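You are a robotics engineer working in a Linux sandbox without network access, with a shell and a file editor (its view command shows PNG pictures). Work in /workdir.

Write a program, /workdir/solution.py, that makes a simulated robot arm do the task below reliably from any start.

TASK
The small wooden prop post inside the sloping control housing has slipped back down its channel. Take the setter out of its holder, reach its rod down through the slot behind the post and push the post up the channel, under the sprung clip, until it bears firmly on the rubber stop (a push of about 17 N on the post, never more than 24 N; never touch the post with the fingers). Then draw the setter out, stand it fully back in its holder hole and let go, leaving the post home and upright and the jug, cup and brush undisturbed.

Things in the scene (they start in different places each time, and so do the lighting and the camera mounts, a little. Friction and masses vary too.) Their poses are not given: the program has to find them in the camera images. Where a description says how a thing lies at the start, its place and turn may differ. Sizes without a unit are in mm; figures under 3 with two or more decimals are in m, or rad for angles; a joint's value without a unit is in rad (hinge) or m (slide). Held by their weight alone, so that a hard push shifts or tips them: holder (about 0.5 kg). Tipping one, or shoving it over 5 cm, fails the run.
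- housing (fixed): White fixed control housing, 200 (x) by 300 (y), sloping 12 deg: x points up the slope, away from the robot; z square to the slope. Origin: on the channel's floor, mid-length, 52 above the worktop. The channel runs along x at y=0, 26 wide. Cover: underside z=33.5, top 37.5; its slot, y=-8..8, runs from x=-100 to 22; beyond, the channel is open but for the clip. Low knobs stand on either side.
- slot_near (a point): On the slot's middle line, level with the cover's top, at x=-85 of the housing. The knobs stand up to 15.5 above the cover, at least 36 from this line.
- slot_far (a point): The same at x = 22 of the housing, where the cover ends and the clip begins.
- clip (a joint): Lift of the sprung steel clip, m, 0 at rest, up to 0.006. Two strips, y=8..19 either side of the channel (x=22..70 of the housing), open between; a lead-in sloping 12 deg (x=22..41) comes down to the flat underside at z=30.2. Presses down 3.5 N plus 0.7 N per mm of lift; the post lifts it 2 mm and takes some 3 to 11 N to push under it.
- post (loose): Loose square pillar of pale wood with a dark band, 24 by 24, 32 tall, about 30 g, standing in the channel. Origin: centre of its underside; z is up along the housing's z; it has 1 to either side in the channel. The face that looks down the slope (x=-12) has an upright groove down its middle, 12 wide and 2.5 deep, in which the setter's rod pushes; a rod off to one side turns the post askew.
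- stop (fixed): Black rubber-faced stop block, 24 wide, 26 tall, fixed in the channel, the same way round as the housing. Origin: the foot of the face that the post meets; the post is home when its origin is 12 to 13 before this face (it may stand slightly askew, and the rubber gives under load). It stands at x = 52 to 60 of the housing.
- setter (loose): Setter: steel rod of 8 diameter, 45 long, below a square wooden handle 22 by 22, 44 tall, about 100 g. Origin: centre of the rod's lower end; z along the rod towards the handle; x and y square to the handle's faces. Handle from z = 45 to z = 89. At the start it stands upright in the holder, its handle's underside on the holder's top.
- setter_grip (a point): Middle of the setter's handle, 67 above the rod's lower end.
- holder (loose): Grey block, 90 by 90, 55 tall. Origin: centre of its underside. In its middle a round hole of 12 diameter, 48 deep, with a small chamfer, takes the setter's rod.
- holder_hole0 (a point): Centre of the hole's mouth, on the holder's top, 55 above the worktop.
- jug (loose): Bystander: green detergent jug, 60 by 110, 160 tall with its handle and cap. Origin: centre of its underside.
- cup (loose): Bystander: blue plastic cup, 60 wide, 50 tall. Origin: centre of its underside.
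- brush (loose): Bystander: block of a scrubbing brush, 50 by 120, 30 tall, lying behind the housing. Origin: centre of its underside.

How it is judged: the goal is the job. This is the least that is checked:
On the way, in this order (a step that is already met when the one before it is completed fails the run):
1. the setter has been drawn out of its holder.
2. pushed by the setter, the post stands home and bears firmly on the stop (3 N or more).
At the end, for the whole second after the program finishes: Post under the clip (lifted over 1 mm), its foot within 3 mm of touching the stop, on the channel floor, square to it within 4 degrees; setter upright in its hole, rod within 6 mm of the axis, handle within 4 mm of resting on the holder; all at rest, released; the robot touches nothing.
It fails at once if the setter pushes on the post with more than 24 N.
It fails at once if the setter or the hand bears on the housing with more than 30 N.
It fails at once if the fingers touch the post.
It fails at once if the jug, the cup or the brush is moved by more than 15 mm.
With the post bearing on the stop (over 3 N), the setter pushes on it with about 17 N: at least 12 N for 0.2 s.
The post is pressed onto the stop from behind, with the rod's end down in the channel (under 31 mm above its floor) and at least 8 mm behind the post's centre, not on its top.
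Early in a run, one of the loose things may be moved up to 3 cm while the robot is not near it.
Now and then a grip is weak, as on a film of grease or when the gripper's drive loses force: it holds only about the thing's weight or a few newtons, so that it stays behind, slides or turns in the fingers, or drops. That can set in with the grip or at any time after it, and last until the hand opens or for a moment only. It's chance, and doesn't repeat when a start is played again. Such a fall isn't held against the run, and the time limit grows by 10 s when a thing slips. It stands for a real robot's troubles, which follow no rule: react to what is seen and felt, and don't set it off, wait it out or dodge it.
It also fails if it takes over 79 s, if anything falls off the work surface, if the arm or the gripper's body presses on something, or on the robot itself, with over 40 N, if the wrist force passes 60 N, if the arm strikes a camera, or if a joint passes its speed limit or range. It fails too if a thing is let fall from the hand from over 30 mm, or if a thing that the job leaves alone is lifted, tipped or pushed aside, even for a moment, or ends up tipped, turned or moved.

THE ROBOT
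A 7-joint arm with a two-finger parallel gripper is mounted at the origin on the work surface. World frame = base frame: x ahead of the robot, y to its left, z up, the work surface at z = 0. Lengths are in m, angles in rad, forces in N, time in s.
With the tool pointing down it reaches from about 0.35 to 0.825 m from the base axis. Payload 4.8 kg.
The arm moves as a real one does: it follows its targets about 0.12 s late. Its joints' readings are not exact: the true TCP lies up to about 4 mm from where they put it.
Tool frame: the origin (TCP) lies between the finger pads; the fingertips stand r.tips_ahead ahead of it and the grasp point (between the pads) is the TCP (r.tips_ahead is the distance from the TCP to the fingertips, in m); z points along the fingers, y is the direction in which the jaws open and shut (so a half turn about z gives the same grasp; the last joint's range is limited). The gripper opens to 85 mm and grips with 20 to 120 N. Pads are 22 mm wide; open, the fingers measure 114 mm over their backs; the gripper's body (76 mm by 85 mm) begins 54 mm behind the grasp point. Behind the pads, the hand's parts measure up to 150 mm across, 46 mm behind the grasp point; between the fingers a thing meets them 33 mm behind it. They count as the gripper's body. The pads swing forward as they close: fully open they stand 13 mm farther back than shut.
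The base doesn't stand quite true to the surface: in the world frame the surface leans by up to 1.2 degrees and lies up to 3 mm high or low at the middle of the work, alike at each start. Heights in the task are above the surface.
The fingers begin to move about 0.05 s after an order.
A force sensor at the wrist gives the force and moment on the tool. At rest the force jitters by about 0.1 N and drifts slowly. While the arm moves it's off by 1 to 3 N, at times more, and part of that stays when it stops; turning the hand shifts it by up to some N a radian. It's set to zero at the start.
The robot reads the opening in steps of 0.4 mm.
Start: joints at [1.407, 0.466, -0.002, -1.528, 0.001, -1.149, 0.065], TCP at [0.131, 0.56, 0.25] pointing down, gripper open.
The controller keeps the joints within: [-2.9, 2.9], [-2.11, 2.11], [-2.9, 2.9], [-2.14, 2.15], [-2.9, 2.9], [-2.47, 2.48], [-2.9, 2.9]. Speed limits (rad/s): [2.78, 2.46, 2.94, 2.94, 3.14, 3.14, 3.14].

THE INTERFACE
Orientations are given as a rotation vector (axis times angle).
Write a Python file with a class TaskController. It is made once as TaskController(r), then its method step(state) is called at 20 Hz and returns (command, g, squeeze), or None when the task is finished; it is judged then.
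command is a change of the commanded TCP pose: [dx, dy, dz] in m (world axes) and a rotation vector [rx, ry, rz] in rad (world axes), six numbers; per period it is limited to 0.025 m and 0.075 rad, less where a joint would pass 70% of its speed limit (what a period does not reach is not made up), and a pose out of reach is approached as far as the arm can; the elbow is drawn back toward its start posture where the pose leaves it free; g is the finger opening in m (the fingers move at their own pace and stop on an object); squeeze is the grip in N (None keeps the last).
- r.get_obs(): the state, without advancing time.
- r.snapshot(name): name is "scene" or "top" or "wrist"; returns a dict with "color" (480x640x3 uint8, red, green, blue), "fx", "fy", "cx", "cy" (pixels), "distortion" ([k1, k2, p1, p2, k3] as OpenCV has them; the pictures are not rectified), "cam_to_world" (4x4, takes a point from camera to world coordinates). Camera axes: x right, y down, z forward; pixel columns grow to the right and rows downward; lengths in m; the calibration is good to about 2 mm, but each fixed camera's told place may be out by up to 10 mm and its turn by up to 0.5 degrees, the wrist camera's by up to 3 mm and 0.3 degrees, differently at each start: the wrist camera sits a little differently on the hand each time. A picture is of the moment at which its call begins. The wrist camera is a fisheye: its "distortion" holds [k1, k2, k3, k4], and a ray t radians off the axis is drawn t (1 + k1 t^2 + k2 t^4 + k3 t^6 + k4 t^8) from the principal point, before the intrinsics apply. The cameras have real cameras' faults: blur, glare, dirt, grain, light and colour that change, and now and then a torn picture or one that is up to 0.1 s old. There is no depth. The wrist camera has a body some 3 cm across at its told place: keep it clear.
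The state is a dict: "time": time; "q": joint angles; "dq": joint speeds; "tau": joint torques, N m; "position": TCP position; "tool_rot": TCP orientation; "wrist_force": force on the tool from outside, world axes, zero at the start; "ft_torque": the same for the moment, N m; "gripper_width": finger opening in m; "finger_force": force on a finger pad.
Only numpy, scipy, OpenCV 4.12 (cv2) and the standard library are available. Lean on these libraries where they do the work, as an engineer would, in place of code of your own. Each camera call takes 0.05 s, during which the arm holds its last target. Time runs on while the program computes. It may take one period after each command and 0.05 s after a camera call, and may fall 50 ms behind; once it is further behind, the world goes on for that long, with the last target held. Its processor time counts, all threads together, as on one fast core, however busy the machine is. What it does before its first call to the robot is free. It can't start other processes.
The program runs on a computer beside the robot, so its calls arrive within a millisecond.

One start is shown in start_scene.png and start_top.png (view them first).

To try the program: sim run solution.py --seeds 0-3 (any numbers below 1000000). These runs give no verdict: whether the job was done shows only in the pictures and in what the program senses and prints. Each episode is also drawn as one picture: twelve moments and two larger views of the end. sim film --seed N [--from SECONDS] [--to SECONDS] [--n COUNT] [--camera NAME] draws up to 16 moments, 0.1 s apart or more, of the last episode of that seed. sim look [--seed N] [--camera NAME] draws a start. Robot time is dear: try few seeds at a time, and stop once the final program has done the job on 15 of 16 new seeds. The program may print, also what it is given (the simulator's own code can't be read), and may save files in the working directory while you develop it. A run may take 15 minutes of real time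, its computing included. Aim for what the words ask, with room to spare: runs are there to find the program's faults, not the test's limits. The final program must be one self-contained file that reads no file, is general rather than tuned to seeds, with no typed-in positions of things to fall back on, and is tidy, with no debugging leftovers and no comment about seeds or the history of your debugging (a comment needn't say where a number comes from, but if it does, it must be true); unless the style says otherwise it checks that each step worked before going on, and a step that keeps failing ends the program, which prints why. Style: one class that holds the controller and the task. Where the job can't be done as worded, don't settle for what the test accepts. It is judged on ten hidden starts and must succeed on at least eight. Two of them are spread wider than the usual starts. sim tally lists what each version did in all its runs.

View /workdir/start_scene.png

View /workdir/start_top.png

```bash
cd /workdir; ls -la; sim --help; sim run --help; sim look --help; sim film --help; nproc; python3 -V
```

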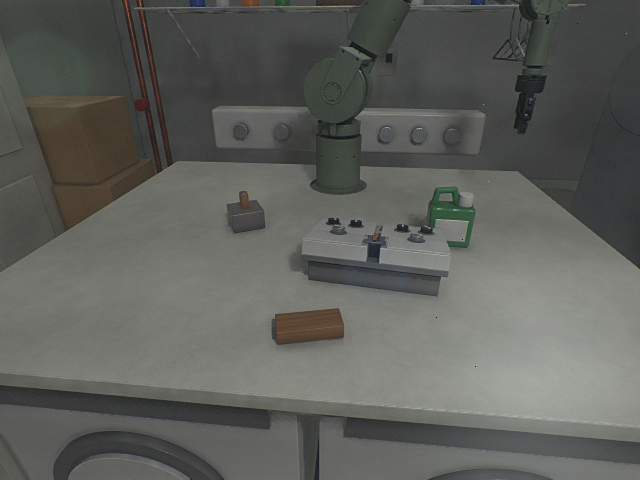

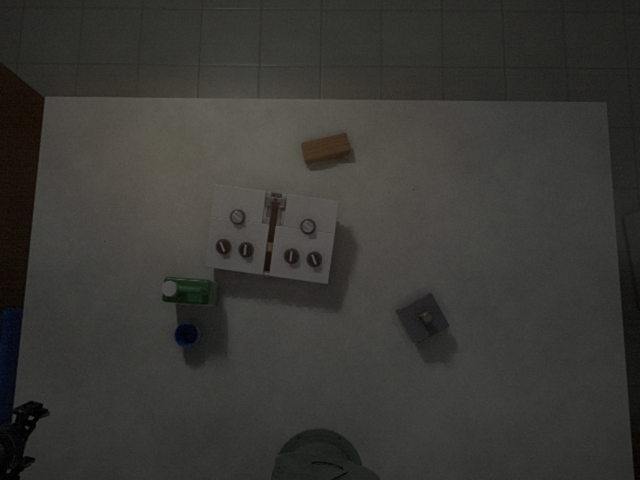

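```text
total 740
drwxr-xr-x  3 agent agent   4096 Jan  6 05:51 .
drwxr-xr-x 23 root  root    4096 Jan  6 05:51 ..
drwxr-xr-x  2 agent agent   4096 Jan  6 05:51 pics
-rw-r--r--  1 agent agent 413997 Jan  1  1970 start_scene.png
-rw-r--r--  1 agent agent 325437 Jan  1  1970 start_top.png
usage: sim [-h] {run,look,film,tally} ...

positional arguments:
  {run,look,film,tally}

options:
  -h, --help            show this help message and exit
usage: sim run [-h] [--seeds SEEDS] [--film] program

positional arguments:
  program

options:
  -h, --help     show this help message and exit
  --seeds SEEDS
  --film
usage: sim look [-h] [--seed SEED] [--camera CAMERA]

options:
  -h, --help       show this help message and exit
  --seed SEED
  --camera CAMERA
usage: sim film [-h] [--seed SEED] [--from START] [--to STOP] [--n N]
                [--camera CAMERA]

options:
  -h, --help       show this help message and exit
  --seed SEED
  --from START
  --to STOP
  --n N
  --camera CAMERA
4
Python 3.13.15
```

```bash
cd /workdir; ls pics; for s in 1 2 3; do sim look --seed $s --camera top; done; sim look --seed 1 --camera wrist; sim look --seed 1; ls -la pics; python3 -c "import matplotlib, PIL"
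```

```text
picture: /workdir/pics/look_1.png
picture: /workdir/pics/look_2.png
picture: /workdir/pics/look_3.png
picture: /workdir/pics/look_4.png
picture: /workdir/pics/look_5.png
total 1708
drwxr-xr-x 2 agent agent   4096 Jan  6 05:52 .
drwxr-xr-x 3 agent agent   4096 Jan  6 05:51 ..
-rw-r--r-- 1 agent agent 279815 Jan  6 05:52 look_1.png
-rw-r--r-- 1 agent agent 355752 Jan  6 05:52 look_2.png
-rw-r--r-- 1 agent agent 306955 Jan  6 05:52 look_3.png
-rw-r--r-- 1 agent agent 361670 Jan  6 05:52 look_4.png
-rw-r--r-- 1 agent agent 428930 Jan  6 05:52 look_5.png
Traceback (most recent call last):
  File "<string>", line 1, in <module>
    import matplotlib, PIL
ModuleNotFoundError: No module named 'matplotlib'
```

```bash
cd /workdir; python3 -c "
import cv2,numpy as np
im=[cv2.imread(f'pics/look_{i}.png') for i in range(1,6)]
print([i.shape for i in im])
cv2.imwrite('m.png',np.vstack([np.hstack(im[:2]),np.hstack(im[2:4])]))"
```

View /workdir/m.png

```text
[(480, 640, 3), (480, 640, 3), (480, 640, 3), (480, 640, 3), (480, 640, 3)]
```

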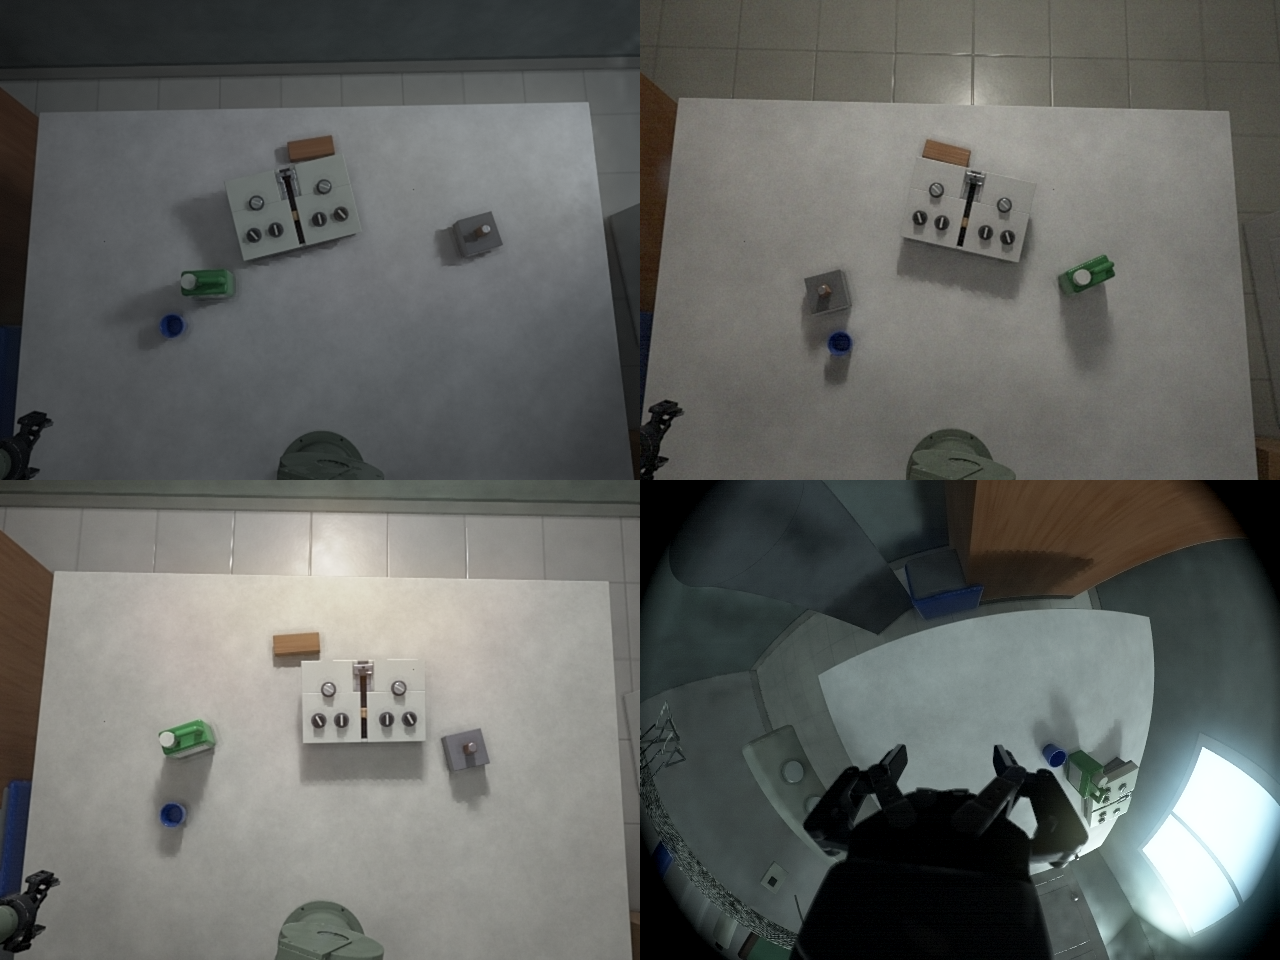

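```bash
cd /workdir; mkdir -p d; cat > probe0.py <<'E'
import numpy as np, pickle, time, os
np.set_printoptions(precision=4,suppress=True)
class TaskController:
    def __init__(s,r):
        s.r=r
        o=r.get_obs(); print(o, r.tips_ahead, [a for a in dir(r) if not a.startswith('_')])
        d={n:[r.snapshot(n) for _ in range(3 if n!='wrist' else 1)] for n in ('top','scene','wrist')}
        for n in d: print(n,{k:v for k,v in d[n][0].items() if k!='color'})
        d['obs']=o
        pickle.dump(d,open(f'/workdir/d/start_{time.time_ns()}.pkl','wb'))
    def step(s,st): return None
E
sim run probe0.py --seeds 0-1; ls d
```

```text
seed 0: ran (1.65 s)
  peaks (forces smoothed over 0.04 s; joint_speed as a share of its limit): {'wrist_N': 0.02, 'joint_speed': 0.0}
  printed:
    {'time': 0.0, 'q': array([ 1.4074,  0.4662, -0.0015, -1.5282,  0.0009, -1.1488,  0.0647]), 'dq': array([-0.0007, -0.0002, -0.0005,  0.    ,  0.0005,  0.0007, -0.    ]), 'tau': array([ -0.98  , -96.7363,  -4.9011,  38.1526,  -1.2549,   0.0082,
             0.0187]), 'position': array([0.1308, 0.5594, 0.2496]), 'tool_rot': array([ 2.4606,  1.9517, -0.002 ]), 'wrist_force': array([0., 0., 0.]), 'ft_torque': array([-0.0028, -0.0018, -0.0042]), 'finger_force': 0.0, 'gripper_width': 0.085314} 0.019 ['IKError', 'get_obs', 'snapshot', 'tips_ahead']
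    top {'fx': 537.59, 'fy': 537.59, 'cx': 319.5, 'cy': 239.5, 'distortion': array([0., 0., 0., 0., 0.]), 'cam_to_world': array([[-0.0101, -0.9867,  0.1623,  0.358 ],
           [-0.9999,  0.0086, -0.0096, -0.    ],
           [ 0.0081, -0.1624, -0.9867,  1.3553],
           [ 0.    ,  0.    ,  0.    ,  1.    ]])}
    scene {'fx': 366.73, 'fy': 366.79, 'cx': 320.78, 'cy': 231.74, 'distortion': array([-0.0328,  0.0366, -0.0002,  0.    , -0.0126]), 'cam_to_world': array([[-0.0677,  0.4579, -0.8864,  1.3098],
           [ 0.9977,  0.0341, -0.0586,  0.0521],
           [ 0.0034, -0.8883, -0.4592,  0.4741],
           [ 0.    ,  0.    ,  0.    ,  1.    ]])}
    wrist {'fx': 152.5, 'fy': 152.2, 'cx': 320.5, 'cy': 237.15, 'distortion': array([ 0.1013, -0.0175,  0.    ,  0.    ]), 'cam_to_world': array([[ 0.9737, -0.2179, -0.0668,  0.1575],
           [-0.2279, -0.9309, -0.2856,  0.6304],
           [ 0.0001,  0.2933, -0.956 ,  0.3738],
           [ 0.    ,  0.    ,  0.    ,  1.    ]])}
seed 1: ran (1.65 s)
  peaks (forces smoothed over 0.04 s; joint_speed as a share of its limit): {'wrist_N': 0.02, 'joint_speed': 0.0}
  printed:
    {'time': 0.0, 'q': array([ 1.4074,  0.4662, -0.0015, -1.5282,  0.0009, -1.1487,  0.0646]), 'dq': array([-0.0006,  0.0001,  0.0008,  0.0006,  0.0005,  0.0001,  0.0002]), 'tau': array([ -0.9772, -96.716 ,  -4.8913,  38.1767,  -1.2368,   0.016 ,
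             0.0184]), 'position': array([0.1308, 0.5595, 0.2496]), 'tool_rot': array([ 2.4606,  1.9517, -0.0019]), 'wrist_force': array([0., 0., 0.]), 'ft_torque': array([ 0.0041, -0.0094,  0.0028]), 'finger_force': 0.0, 'gripper_width': 0.085314} 0.019 ['IKError', 'get_obs', 'snapshot', 'tips_ahead']
    top {'fx': 537.59, 'fy': 537.59, 'cx': 319.5, 'cy': 239.5, 'distortion': array([0., 0., 0., 0., 0.]), 'cam_to_world': array([[-0.0198, -0.9852,  0.17  ,  0.3357],
           [-0.9998,  0.0195, -0.003 ,  0.0122],
           [-0.0003, -0.17  , -0.9854,  1.3733],
           [ 0.    ,  0.    ,  0.    ,  1.    ]])}
    scene {'fx': 366.73, 'fy': 366.79, 'cx': 320.78, 'cy': 231.74, 'distortion': array([-0.0328,  0.0366, -0.0002,  0.    , -0.0126]), 'cam_to_world': array([[-0.0298,  0.4309, -0.9019,  1.3138],
           [ 0.9995,  0.0162, -0.0253,  0.0315],
           [ 0.0037, -0.9022, -0.4312,  0.432 ],
           [ 0.    ,  0.    ,  0.    ,  1.    ]])}
    wrist {'fx': 152.5, 'fy': 152.2, 'cx': 320.5, 'cy': 237.15, 'distortion': array([ 0.1013, -0.0175,  0.    ,  0.    ]), 'cam_to_world': array([[ 0.9737, -0.2179, -0.0668,  0.1575],
           [-0.2279, -0.9309, -0.2856,  0.6304],
           [ 0.0001,  0.2933, -0.956 ,  0.3738],
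           [ 0.    ,  0.    ,  0.    ,  1.    ]])}
2 run
start_1799214772502351074.pkl
start_1799214775329077843.pkl
```

```bash
cd /workdir; sed -i '/print(/d;s/^        d={n/        o=r.get_obs()\n        d={n/' probe0.py; sim run probe0.py --seeds 2-11 | tail -3; cat > u.py <<'E'
import numpy as np,cv2,pickle,glob
from scipy.spatial.transform import Rotation as Rot
np.set_printoptions(precision=4,suppress=True,linewidth=160)
def starts(): return [pickle.load(open(f,'rb')) for f in sorted(glob.glob('d/start_*.pkl'))]
def proj(s,P):
    T=s['cam_to_world']; c=(P-T[:3,3])@T[:3,:3]; D=s['distortion']
    if len(D)==4:
        r=np.hypot(c[...,0],c[...,1])+1e-12; t=np.arctan2(r,c[...,2]); k=t*(1+D[0]*t**2+D[1]*t**4)/r
        x,y=c[...,0]*k,c[...,1]*k
    else:
        x,y=c[...,0]/c[...,2],c[...,1]/c[...,2]; r=x*x+y*y;k=1+D[0]*r+D[1]*r*r+D[4]*r**3; x,y=x*k,y*k
    return np.stack([x*s['fx']+s['cx'],y*s['fy']+s['cy']],-1)
def ortho(s,o,ex,ey,xr,yr,res,interp=cv2.INTER_CUBIC):
    X,Y=np.meshgrid(np.arange(xr[1],xr[0],-res),np.arange(yr[1],yr[0],-res),indexing='ij')
    P=np.array(o)+X[...,None]*np.array(ex)+Y[...,None]*np.array(ey)
    uv=proj(s,P).astype(np.float32)
    return cv2.remap(s['color'],uv[...,0],uv[...,1],interp)
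def save(n,im): cv2.imwrite(n,np.ascontiguousarray(im[...,::-1]) if im.ndim==3 else im)
def tile(ims,n):
    ims=list(ims)
    while len(ims)%n: ims.append(ims[0]*0)
    return np.vstack([np.hstack(ims[i:i+n]) for i in range(0,len(ims),n)])
def gain(im): return np.clip(im*(230/np.percentile(im,98)),0,255).astype(np.uint8)
E
python3 -c "
from u import *
S=starts()
save('m.png',tile([gain(ortho(d['top'][0],[0,0,.07],[1,0,0],[0,1,0],(.2,.95),(-.6,.6),.002)) for d in S],3))
"
```

View /workdir/m.png

```text
seed 11: ran (1.65 s)
  peaks (forces smoothed over 0.04 s; joint_speed as a share of its limit): {'wrist_N': 0.02, 'joint_speed': 0.0}
10 run
```

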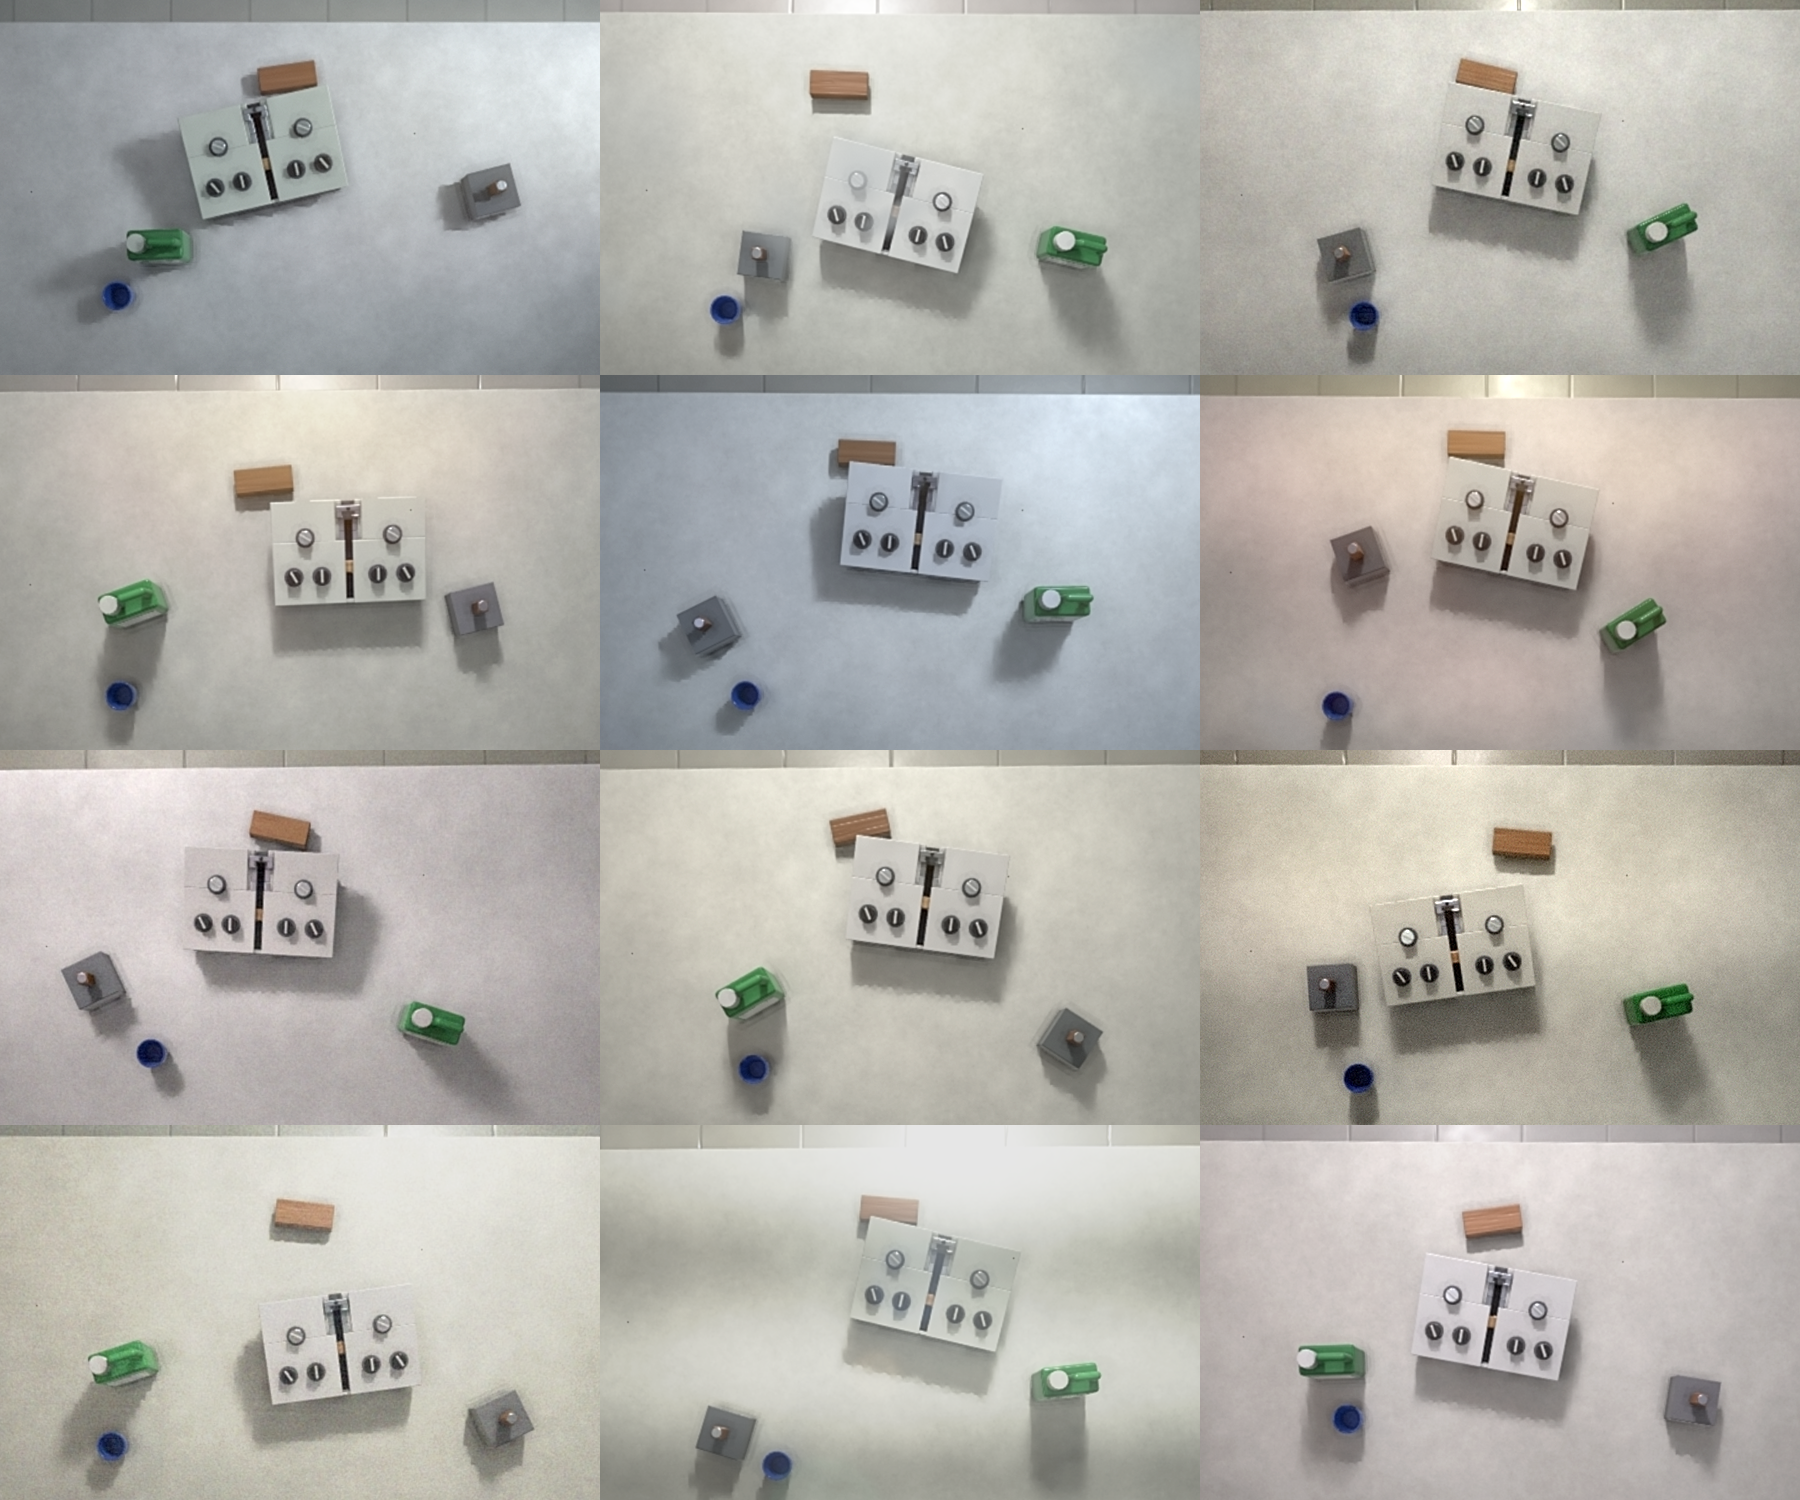

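```bash
cd /workdir; cat > coarse.py <<'E'
from u import *
import time
RES=.003; XR=(.15,.95); YR=(-.65,.65)
def best(img,draw,yaws,half,weight=None):
    out=(-9,)
    X,Y=np.meshgrid(-np.arange(-half,half+1)*RES,-np.arange(-half,half+1)*RES,indexing='ij')
    for a in yaws:
        t=cv2.GaussianBlur(draw(np.cos(a)*X+np.sin(a)*Y,-np.sin(a)*X+np.cos(a)*Y).astype(np.float32),(0,0),.8)
        m=cv2.matchTemplate(img,t,cv2.TM_CCOEFF_NORMED)
        if weight is not None: m=m*weight[half:-half,half:-half]
        _,v,_,(j,i)=cv2.minMaxLoc(m)
        if v>out[0]: out=(v,XR[1]-(i+half)*RES,YR[1]-(j+half)*RES,a)
    return out
def housing(s):
    im=ortho(s,[0,0,.089],[1,0,0],[0,1,0],XR,YR,RES).astype(np.float32)
    g=np.log(im.mean(2)+8); g=cv2.morphologyEx(g,cv2.MORPH_BLACKHAT,np.ones((17,17),np.uint8))
    def draw(x,y):
        y=abs(y)
        return (np.hypot(x+.045,y-.055)<.018)|(np.hypot(x+.045,y-.11)<.018)|((y<.008)&(abs(x)<.09))|(abs(np.hypot(x-.03,y-.085)-.016)<.003)
    return best(g,draw,np.radians(np.arange(-39,40,3)),46)
def holder(s):
    im=ortho(s,[0,0,.055],[1,0,0],[0,1,0],XR,YR,RES).astype(np.float32)+8
    g=np.log(im.mean(2))
    c=np.log(im)-g[...,None]; c=cv2.blur(c,(3,3)); c-=np.median(c.reshape(-1,3),0)
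    sat=cv2.blur(np.linalg.norm(c,axis=2),(25,25))
    return best(-g,lambda x,y:np.maximum(abs(x),abs(y))<.046,np.radians(np.arange(0,90,7.5)),24,np.exp(-(sat/.35)**2))
if __name__=='__main__':
  for d in starts():
    t=time.time();print(np.array(housing(d['top'][0])),np.array(holder(d['top'][0])),time.time()-t)
E
python3 coarse.py
```

```text
[0.7384 0.641  0.071  0.2094] [ 0.7188  0.554  -0.358   0.2618] 0.1647813320159912
[ 0.7735  0.533   0.008  -0.2618] [0.7032 0.416  0.116  1.309 ] 0.14439773559570312
[ 0.7824  0.647  -0.028  -0.2094] [0.7486 0.437  0.317  0.1309] 0.1327073574066162
[ 0.8038  0.593  -0.094   0.0524] [ 0.7305  0.455  -0.199   0.    ] 0.13190126419067383
[ 0.796   0.65   -0.037  -0.1047] [0.67   0.434  0.386  0.6545] 0.127516508102417
[ 0.7951  0.644  -0.025  -0.2094] [0.6851 0.554  0.281  0.1309] 0.1385331153869629
[ 0.7927  0.641   0.08   -0.0524] [0.6409 0.467  0.404  0.5236] 0.13285493850708008
[ 0.7717  0.647  -0.049  -0.1047] [ 0.7461  0.365  -0.343   1.0472] 0.13436555862426758
[0.8256 0.554  0.092  0.1571] [ 0.7175  0.428  -0.028   0.1309] 0.1325368881225586
[ 0.8265  0.506  -0.079   0.1047] [ 0.6739  0.38   -0.175   0.    ] 0.18204665184020996
[ 0.7693  0.623  -0.064  -0.2094] [ 0.7612  0.263  -0.319   0.    ] 0.15086817741394043
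[ 0.802   0.56    0.017  -0.1571] [ 0.6854  0.392  -0.388   0.    ] 0.133314847946167
```

```bash
cd /workdir; cat > probe1.py <<'E'
import numpy as np, pickle, time
from scipy.spatial.transform import Rotation as Rot
np.set_printoptions(precision=4,suppress=True)
def down(a,tilt=0,ty=0):
    R=Rot.from_euler('z',a)*Rot.from_euler('x',np.pi)
    return Rot.from_rotvec(-tilt*np.array([-np.sin(ty),np.cos(ty),0]))*R
class TaskController:
    def __init__(s,r):
        s.r=r; s.st=r.get_obs(); s.p=s.st['position'].copy(); s.R=Rot.from_rotvec(s.st['tool_rot']); s.g=.085; s.gen=s.run(); s.log=[]; s.sn=[]
    def step(s,st):
        s.st=st; s.log.append(dict(st,p=s.p.copy(),R=s.R.as_rotvec()))
        c=next(s.gen,None)
        if c is None:
            pickle.dump((s.log,s.sn),open('/workdir/d/tour.pkl','wb')); return None
        return c,s.g,100
    def move(s,p,R,v=.25,w=.9):
        p0,R0=s.p.copy(),s.R; d=np.array(p)-p0; rv=(R*R0.inv()).as_rotvec()
        n=int(np.ceil(max(np.linalg.norm(d)/v,np.linalg.norm(rv)/w,.2)*1.5/.05)); u0=0
        for i in range(1,n+1):
            u=i/n; u=u*u*(3-2*u); du=u-u0; u0=u
            s.p=p0+u*d; s.R=Rot.from_rotvec(u*rv)*R0
            yield np.r_[du*d,du*rv]
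        yield from s.wait(10)
        print(round(s.st['time'],2),s.p,(s.st['position']-s.p)*1e3,(Rot.from_rotvec(s.st['tool_rot'])*s.R.inv()).as_rotvec(),s.st['wrist_force'],s.st['q'])
    def wait(s,n):
        for _ in range(n): yield np.zeros(6)
    def snap(s):
        s.sn.append(dict(s.r.snapshot('wrist'),st=s.st))
    def run(s):
        H=np.array([.641,.071,0]); hy=.21; K=np.array([.554,-.358,0])
        yield from s.move([.5,.3,.3],down(.8))
        yield from s.move(H+[-.075,-.015,.2],down(hy)); s.snap()
        yield from s.move(H+[-.075,-.015,.15],down(hy)); s.snap()
        yield from s.move(H+[-.03,0,.15],down(hy-1.57)); s.snap()
        yield from s.move(H+[-.03,0,.2],down(hy-1.57)); s.snap()
        yield from s.move(K+[0,0,.2],down(.26-1.57)); s.snap()
        yield from s.move(K+[0,0,.14],down(.26-1.57)); s.snap()
        yield from s.move(K+[0,0,.14],down(.26)); s.snap()
E
sim run probe1.py --seeds 1; python3 -c "
from u import *
l,sn=pickle.load(open('d/tour.pkl','rb'))
save('m.png',tile([s['color'] for s in sn],3))
for s in sn:
    R=Rot.from_rotvec(s['st']['tool_rot']).as_matrix(); T=s['cam_to_world']; print(R.T@(T[:3,3]-s['st']['position']),(R.T@T[:3,:3]).ravel())
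"
```

View /workdir/m.png

```text
seed 1: ran (19.05 s)
  peaks (forces smoothed over 0.04 s; joint_speed as a share of its limit): {'wrist_N': 1.36, 'joint_speed': 0.26}
  printed:
    3.25 [0.5 0.3 0.3] [1.5686 2.0877 1.1047] [ 0.0024 -0.0025  0.0013] [-0.1644  0.1605 -0.3627] [ 0.6793  0.4764 -0.1108 -1.3891  0.0537 -1.2756 -0.236 ]
    5.4 [0.566 0.056 0.2  ] [-0.296   1.2003 -0.3981] [ 0.0013  0.0004 -0.0005] [-1.208  -0.1878  0.0636] [ 0.2817  0.5545 -0.1698 -1.5533  0.1047 -1.0429 -0.1254]
    6.3 [0.566 0.056 0.15 ] [0.6554 0.5569 0.5203] [ 0.0003 -0.0017  0.0002] [-1.2392  0.0468 -0.1527] [ 0.2514  0.6006 -0.1253 -1.6113  0.0881 -0.9335 -0.1146]
    9.5 [0.611 0.071 0.15 ] [2.9078 1.1294 1.4688] [-0.0011 -0.0028  0.0007] [-1.264   1.5909 -0.0235] [ 0.3059  0.7129 -0.207  -1.4277  0.1572 -1.0147  1.4245]
    10.4 [0.611 0.071 0.2  ] [2.4995 0.926  2.7984] [-0.0005 -0.005   0.0003] [-1.4341  1.5878 -0.0032] [ 0.2701  0.6335 -0.1471 -1.4054  0.0959 -1.1048  1.4682]
    13.55 [ 0.554 -0.358  0.2  ] [ 1.3262  0.2486 -0.5459] [-0.0011  0.0001  0.0019] [-1.5015  1.6346  0.0706] [-0.5133  0.6822 -0.0029 -1.3015  0.0009 -1.1576  0.7923]
    14.5 [ 0.554 -0.358  0.14 ] [0.2583 0.3407 0.2492] [-0.001   0.0003  0.    ] [-1.8952  1.7795 -0.3622] [-0.5241  0.7355  0.014  -1.3663 -0.0121 -1.0396  0.8025]
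    17.7 [ 0.554 -0.358  0.14 ] [0.3112 0.2076 2.3675] [-0.0019 -0.003   0.0011] [-0.8671  0.2922 -0.2104] [-0.6657  0.6811  0.2372 -1.4491 -0.1739 -1.0284 -0.6512]
seed 1 drawn, picture: /workdir/pics/film_13_1.png
1 run
[ 0.0749  0.0099 -0.1243] [-0.0003 -0.9565 -0.2918  1.     -0.0003  0.     -0.0001 -0.2918  0.9565]
[ 0.0749  0.0099 -0.1243] [-0.0003 -0.9565 -0.2918  1.     -0.0003 -0.     -0.0001 -0.2918  0.9565]
[ 0.075   0.0099 -0.1243] [-0.0004 -0.9565 -0.2918  1.     -0.0004  0.     -0.0001 -0.2918  0.9565]
[ 0.0749  0.0099 -0.1243] [-0.0003 -0.9565 -0.2918  1.     -0.0003 -0.     -0.0001 -0.2918  0.9565]
[ 0.0749  0.0099 -0.1243] [-0.0002 -0.9565 -0.2918  1.     -0.0002  0.     -0.0001 -0.2918  0.9565]
[ 0.075   0.0099 -0.1243] [-0.0003 -0.9565 -0.2918  1.     -0.0004 -0.     -0.0001 -0.2918  0.9565]
[ 0.0749  0.0099 -0.1243] [-0.0003 -0.9565 -0.2919  1.     -0.0003 -0.     -0.     -0.2919  0.9565]
```

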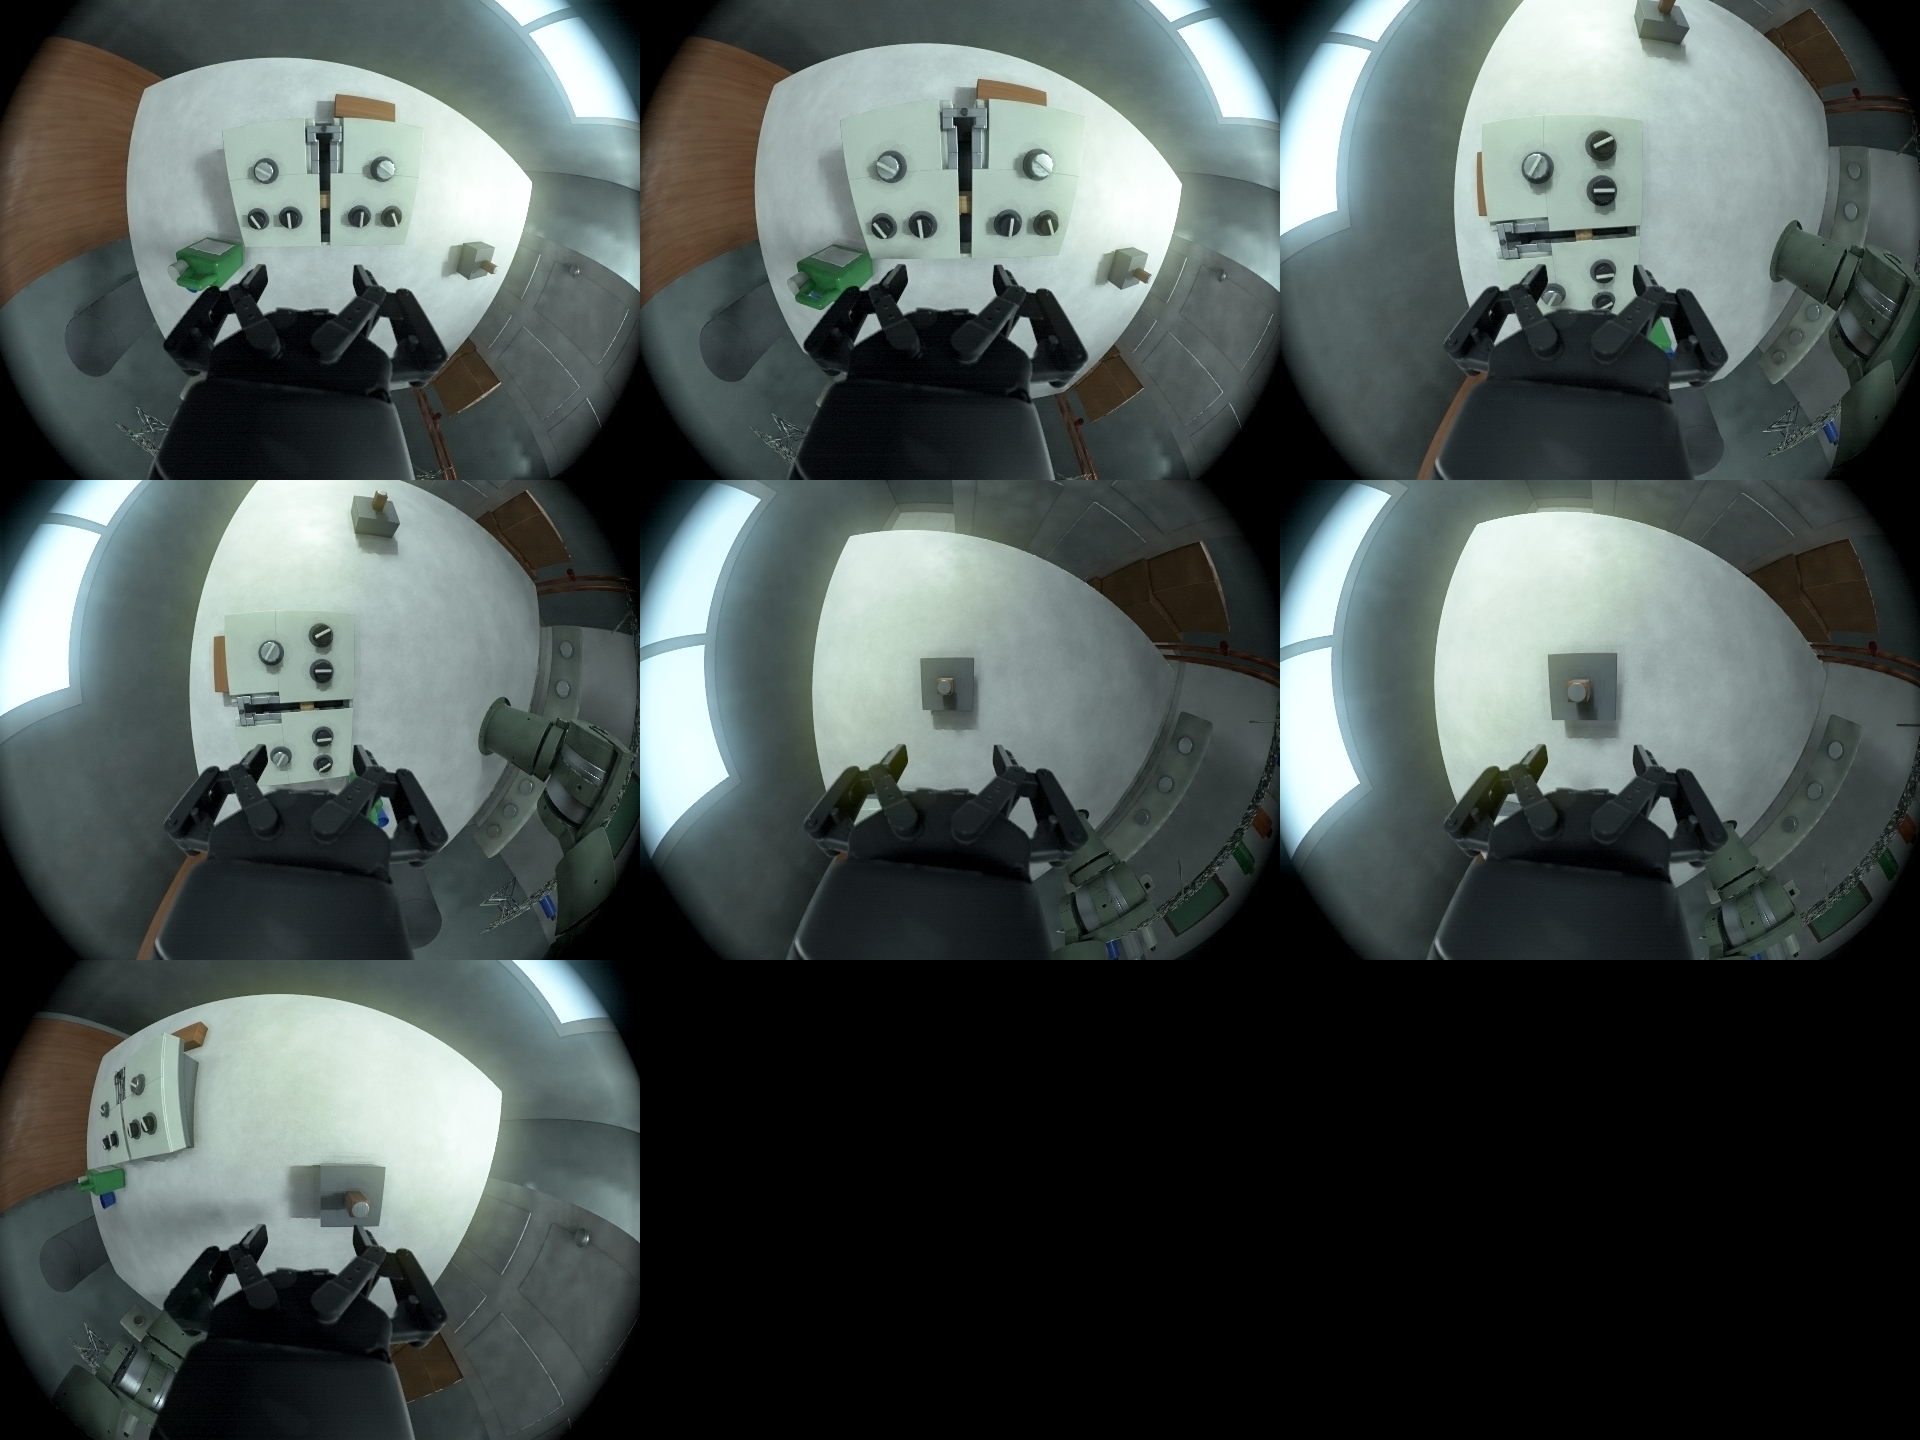

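```bash
cd /workdir; python3 -c "
from u import *
l,sn=pickle.load(open('d/tour.pkl','rb'))
R=(Rot.from_euler('z',.21)*Rot.from_euler('y',-np.radians(12))).as_matrix()
o=np.array([.641,.071,.052])+.0375*R[:,2]+.0078*np.array([np.cos(.21),np.sin(.21),0])
ims=[ortho(sn[i],o,R[:,0],R[:,1],(-.12,.12),(-.17,.17),.0004) for i in (1,2)]
ims2=[ortho(sn[i],[.554,-.37,.055],[1,0,0],[0,1,0],(-.08,.08),(-.085,.085),.0004) for i in (4,5,6,6)]
save('m.png',np.vstack([np.hstack(ims)[:,:1700],np.hstack(ims2)[:,:1700]]))
"
```

View /workdir/m.png

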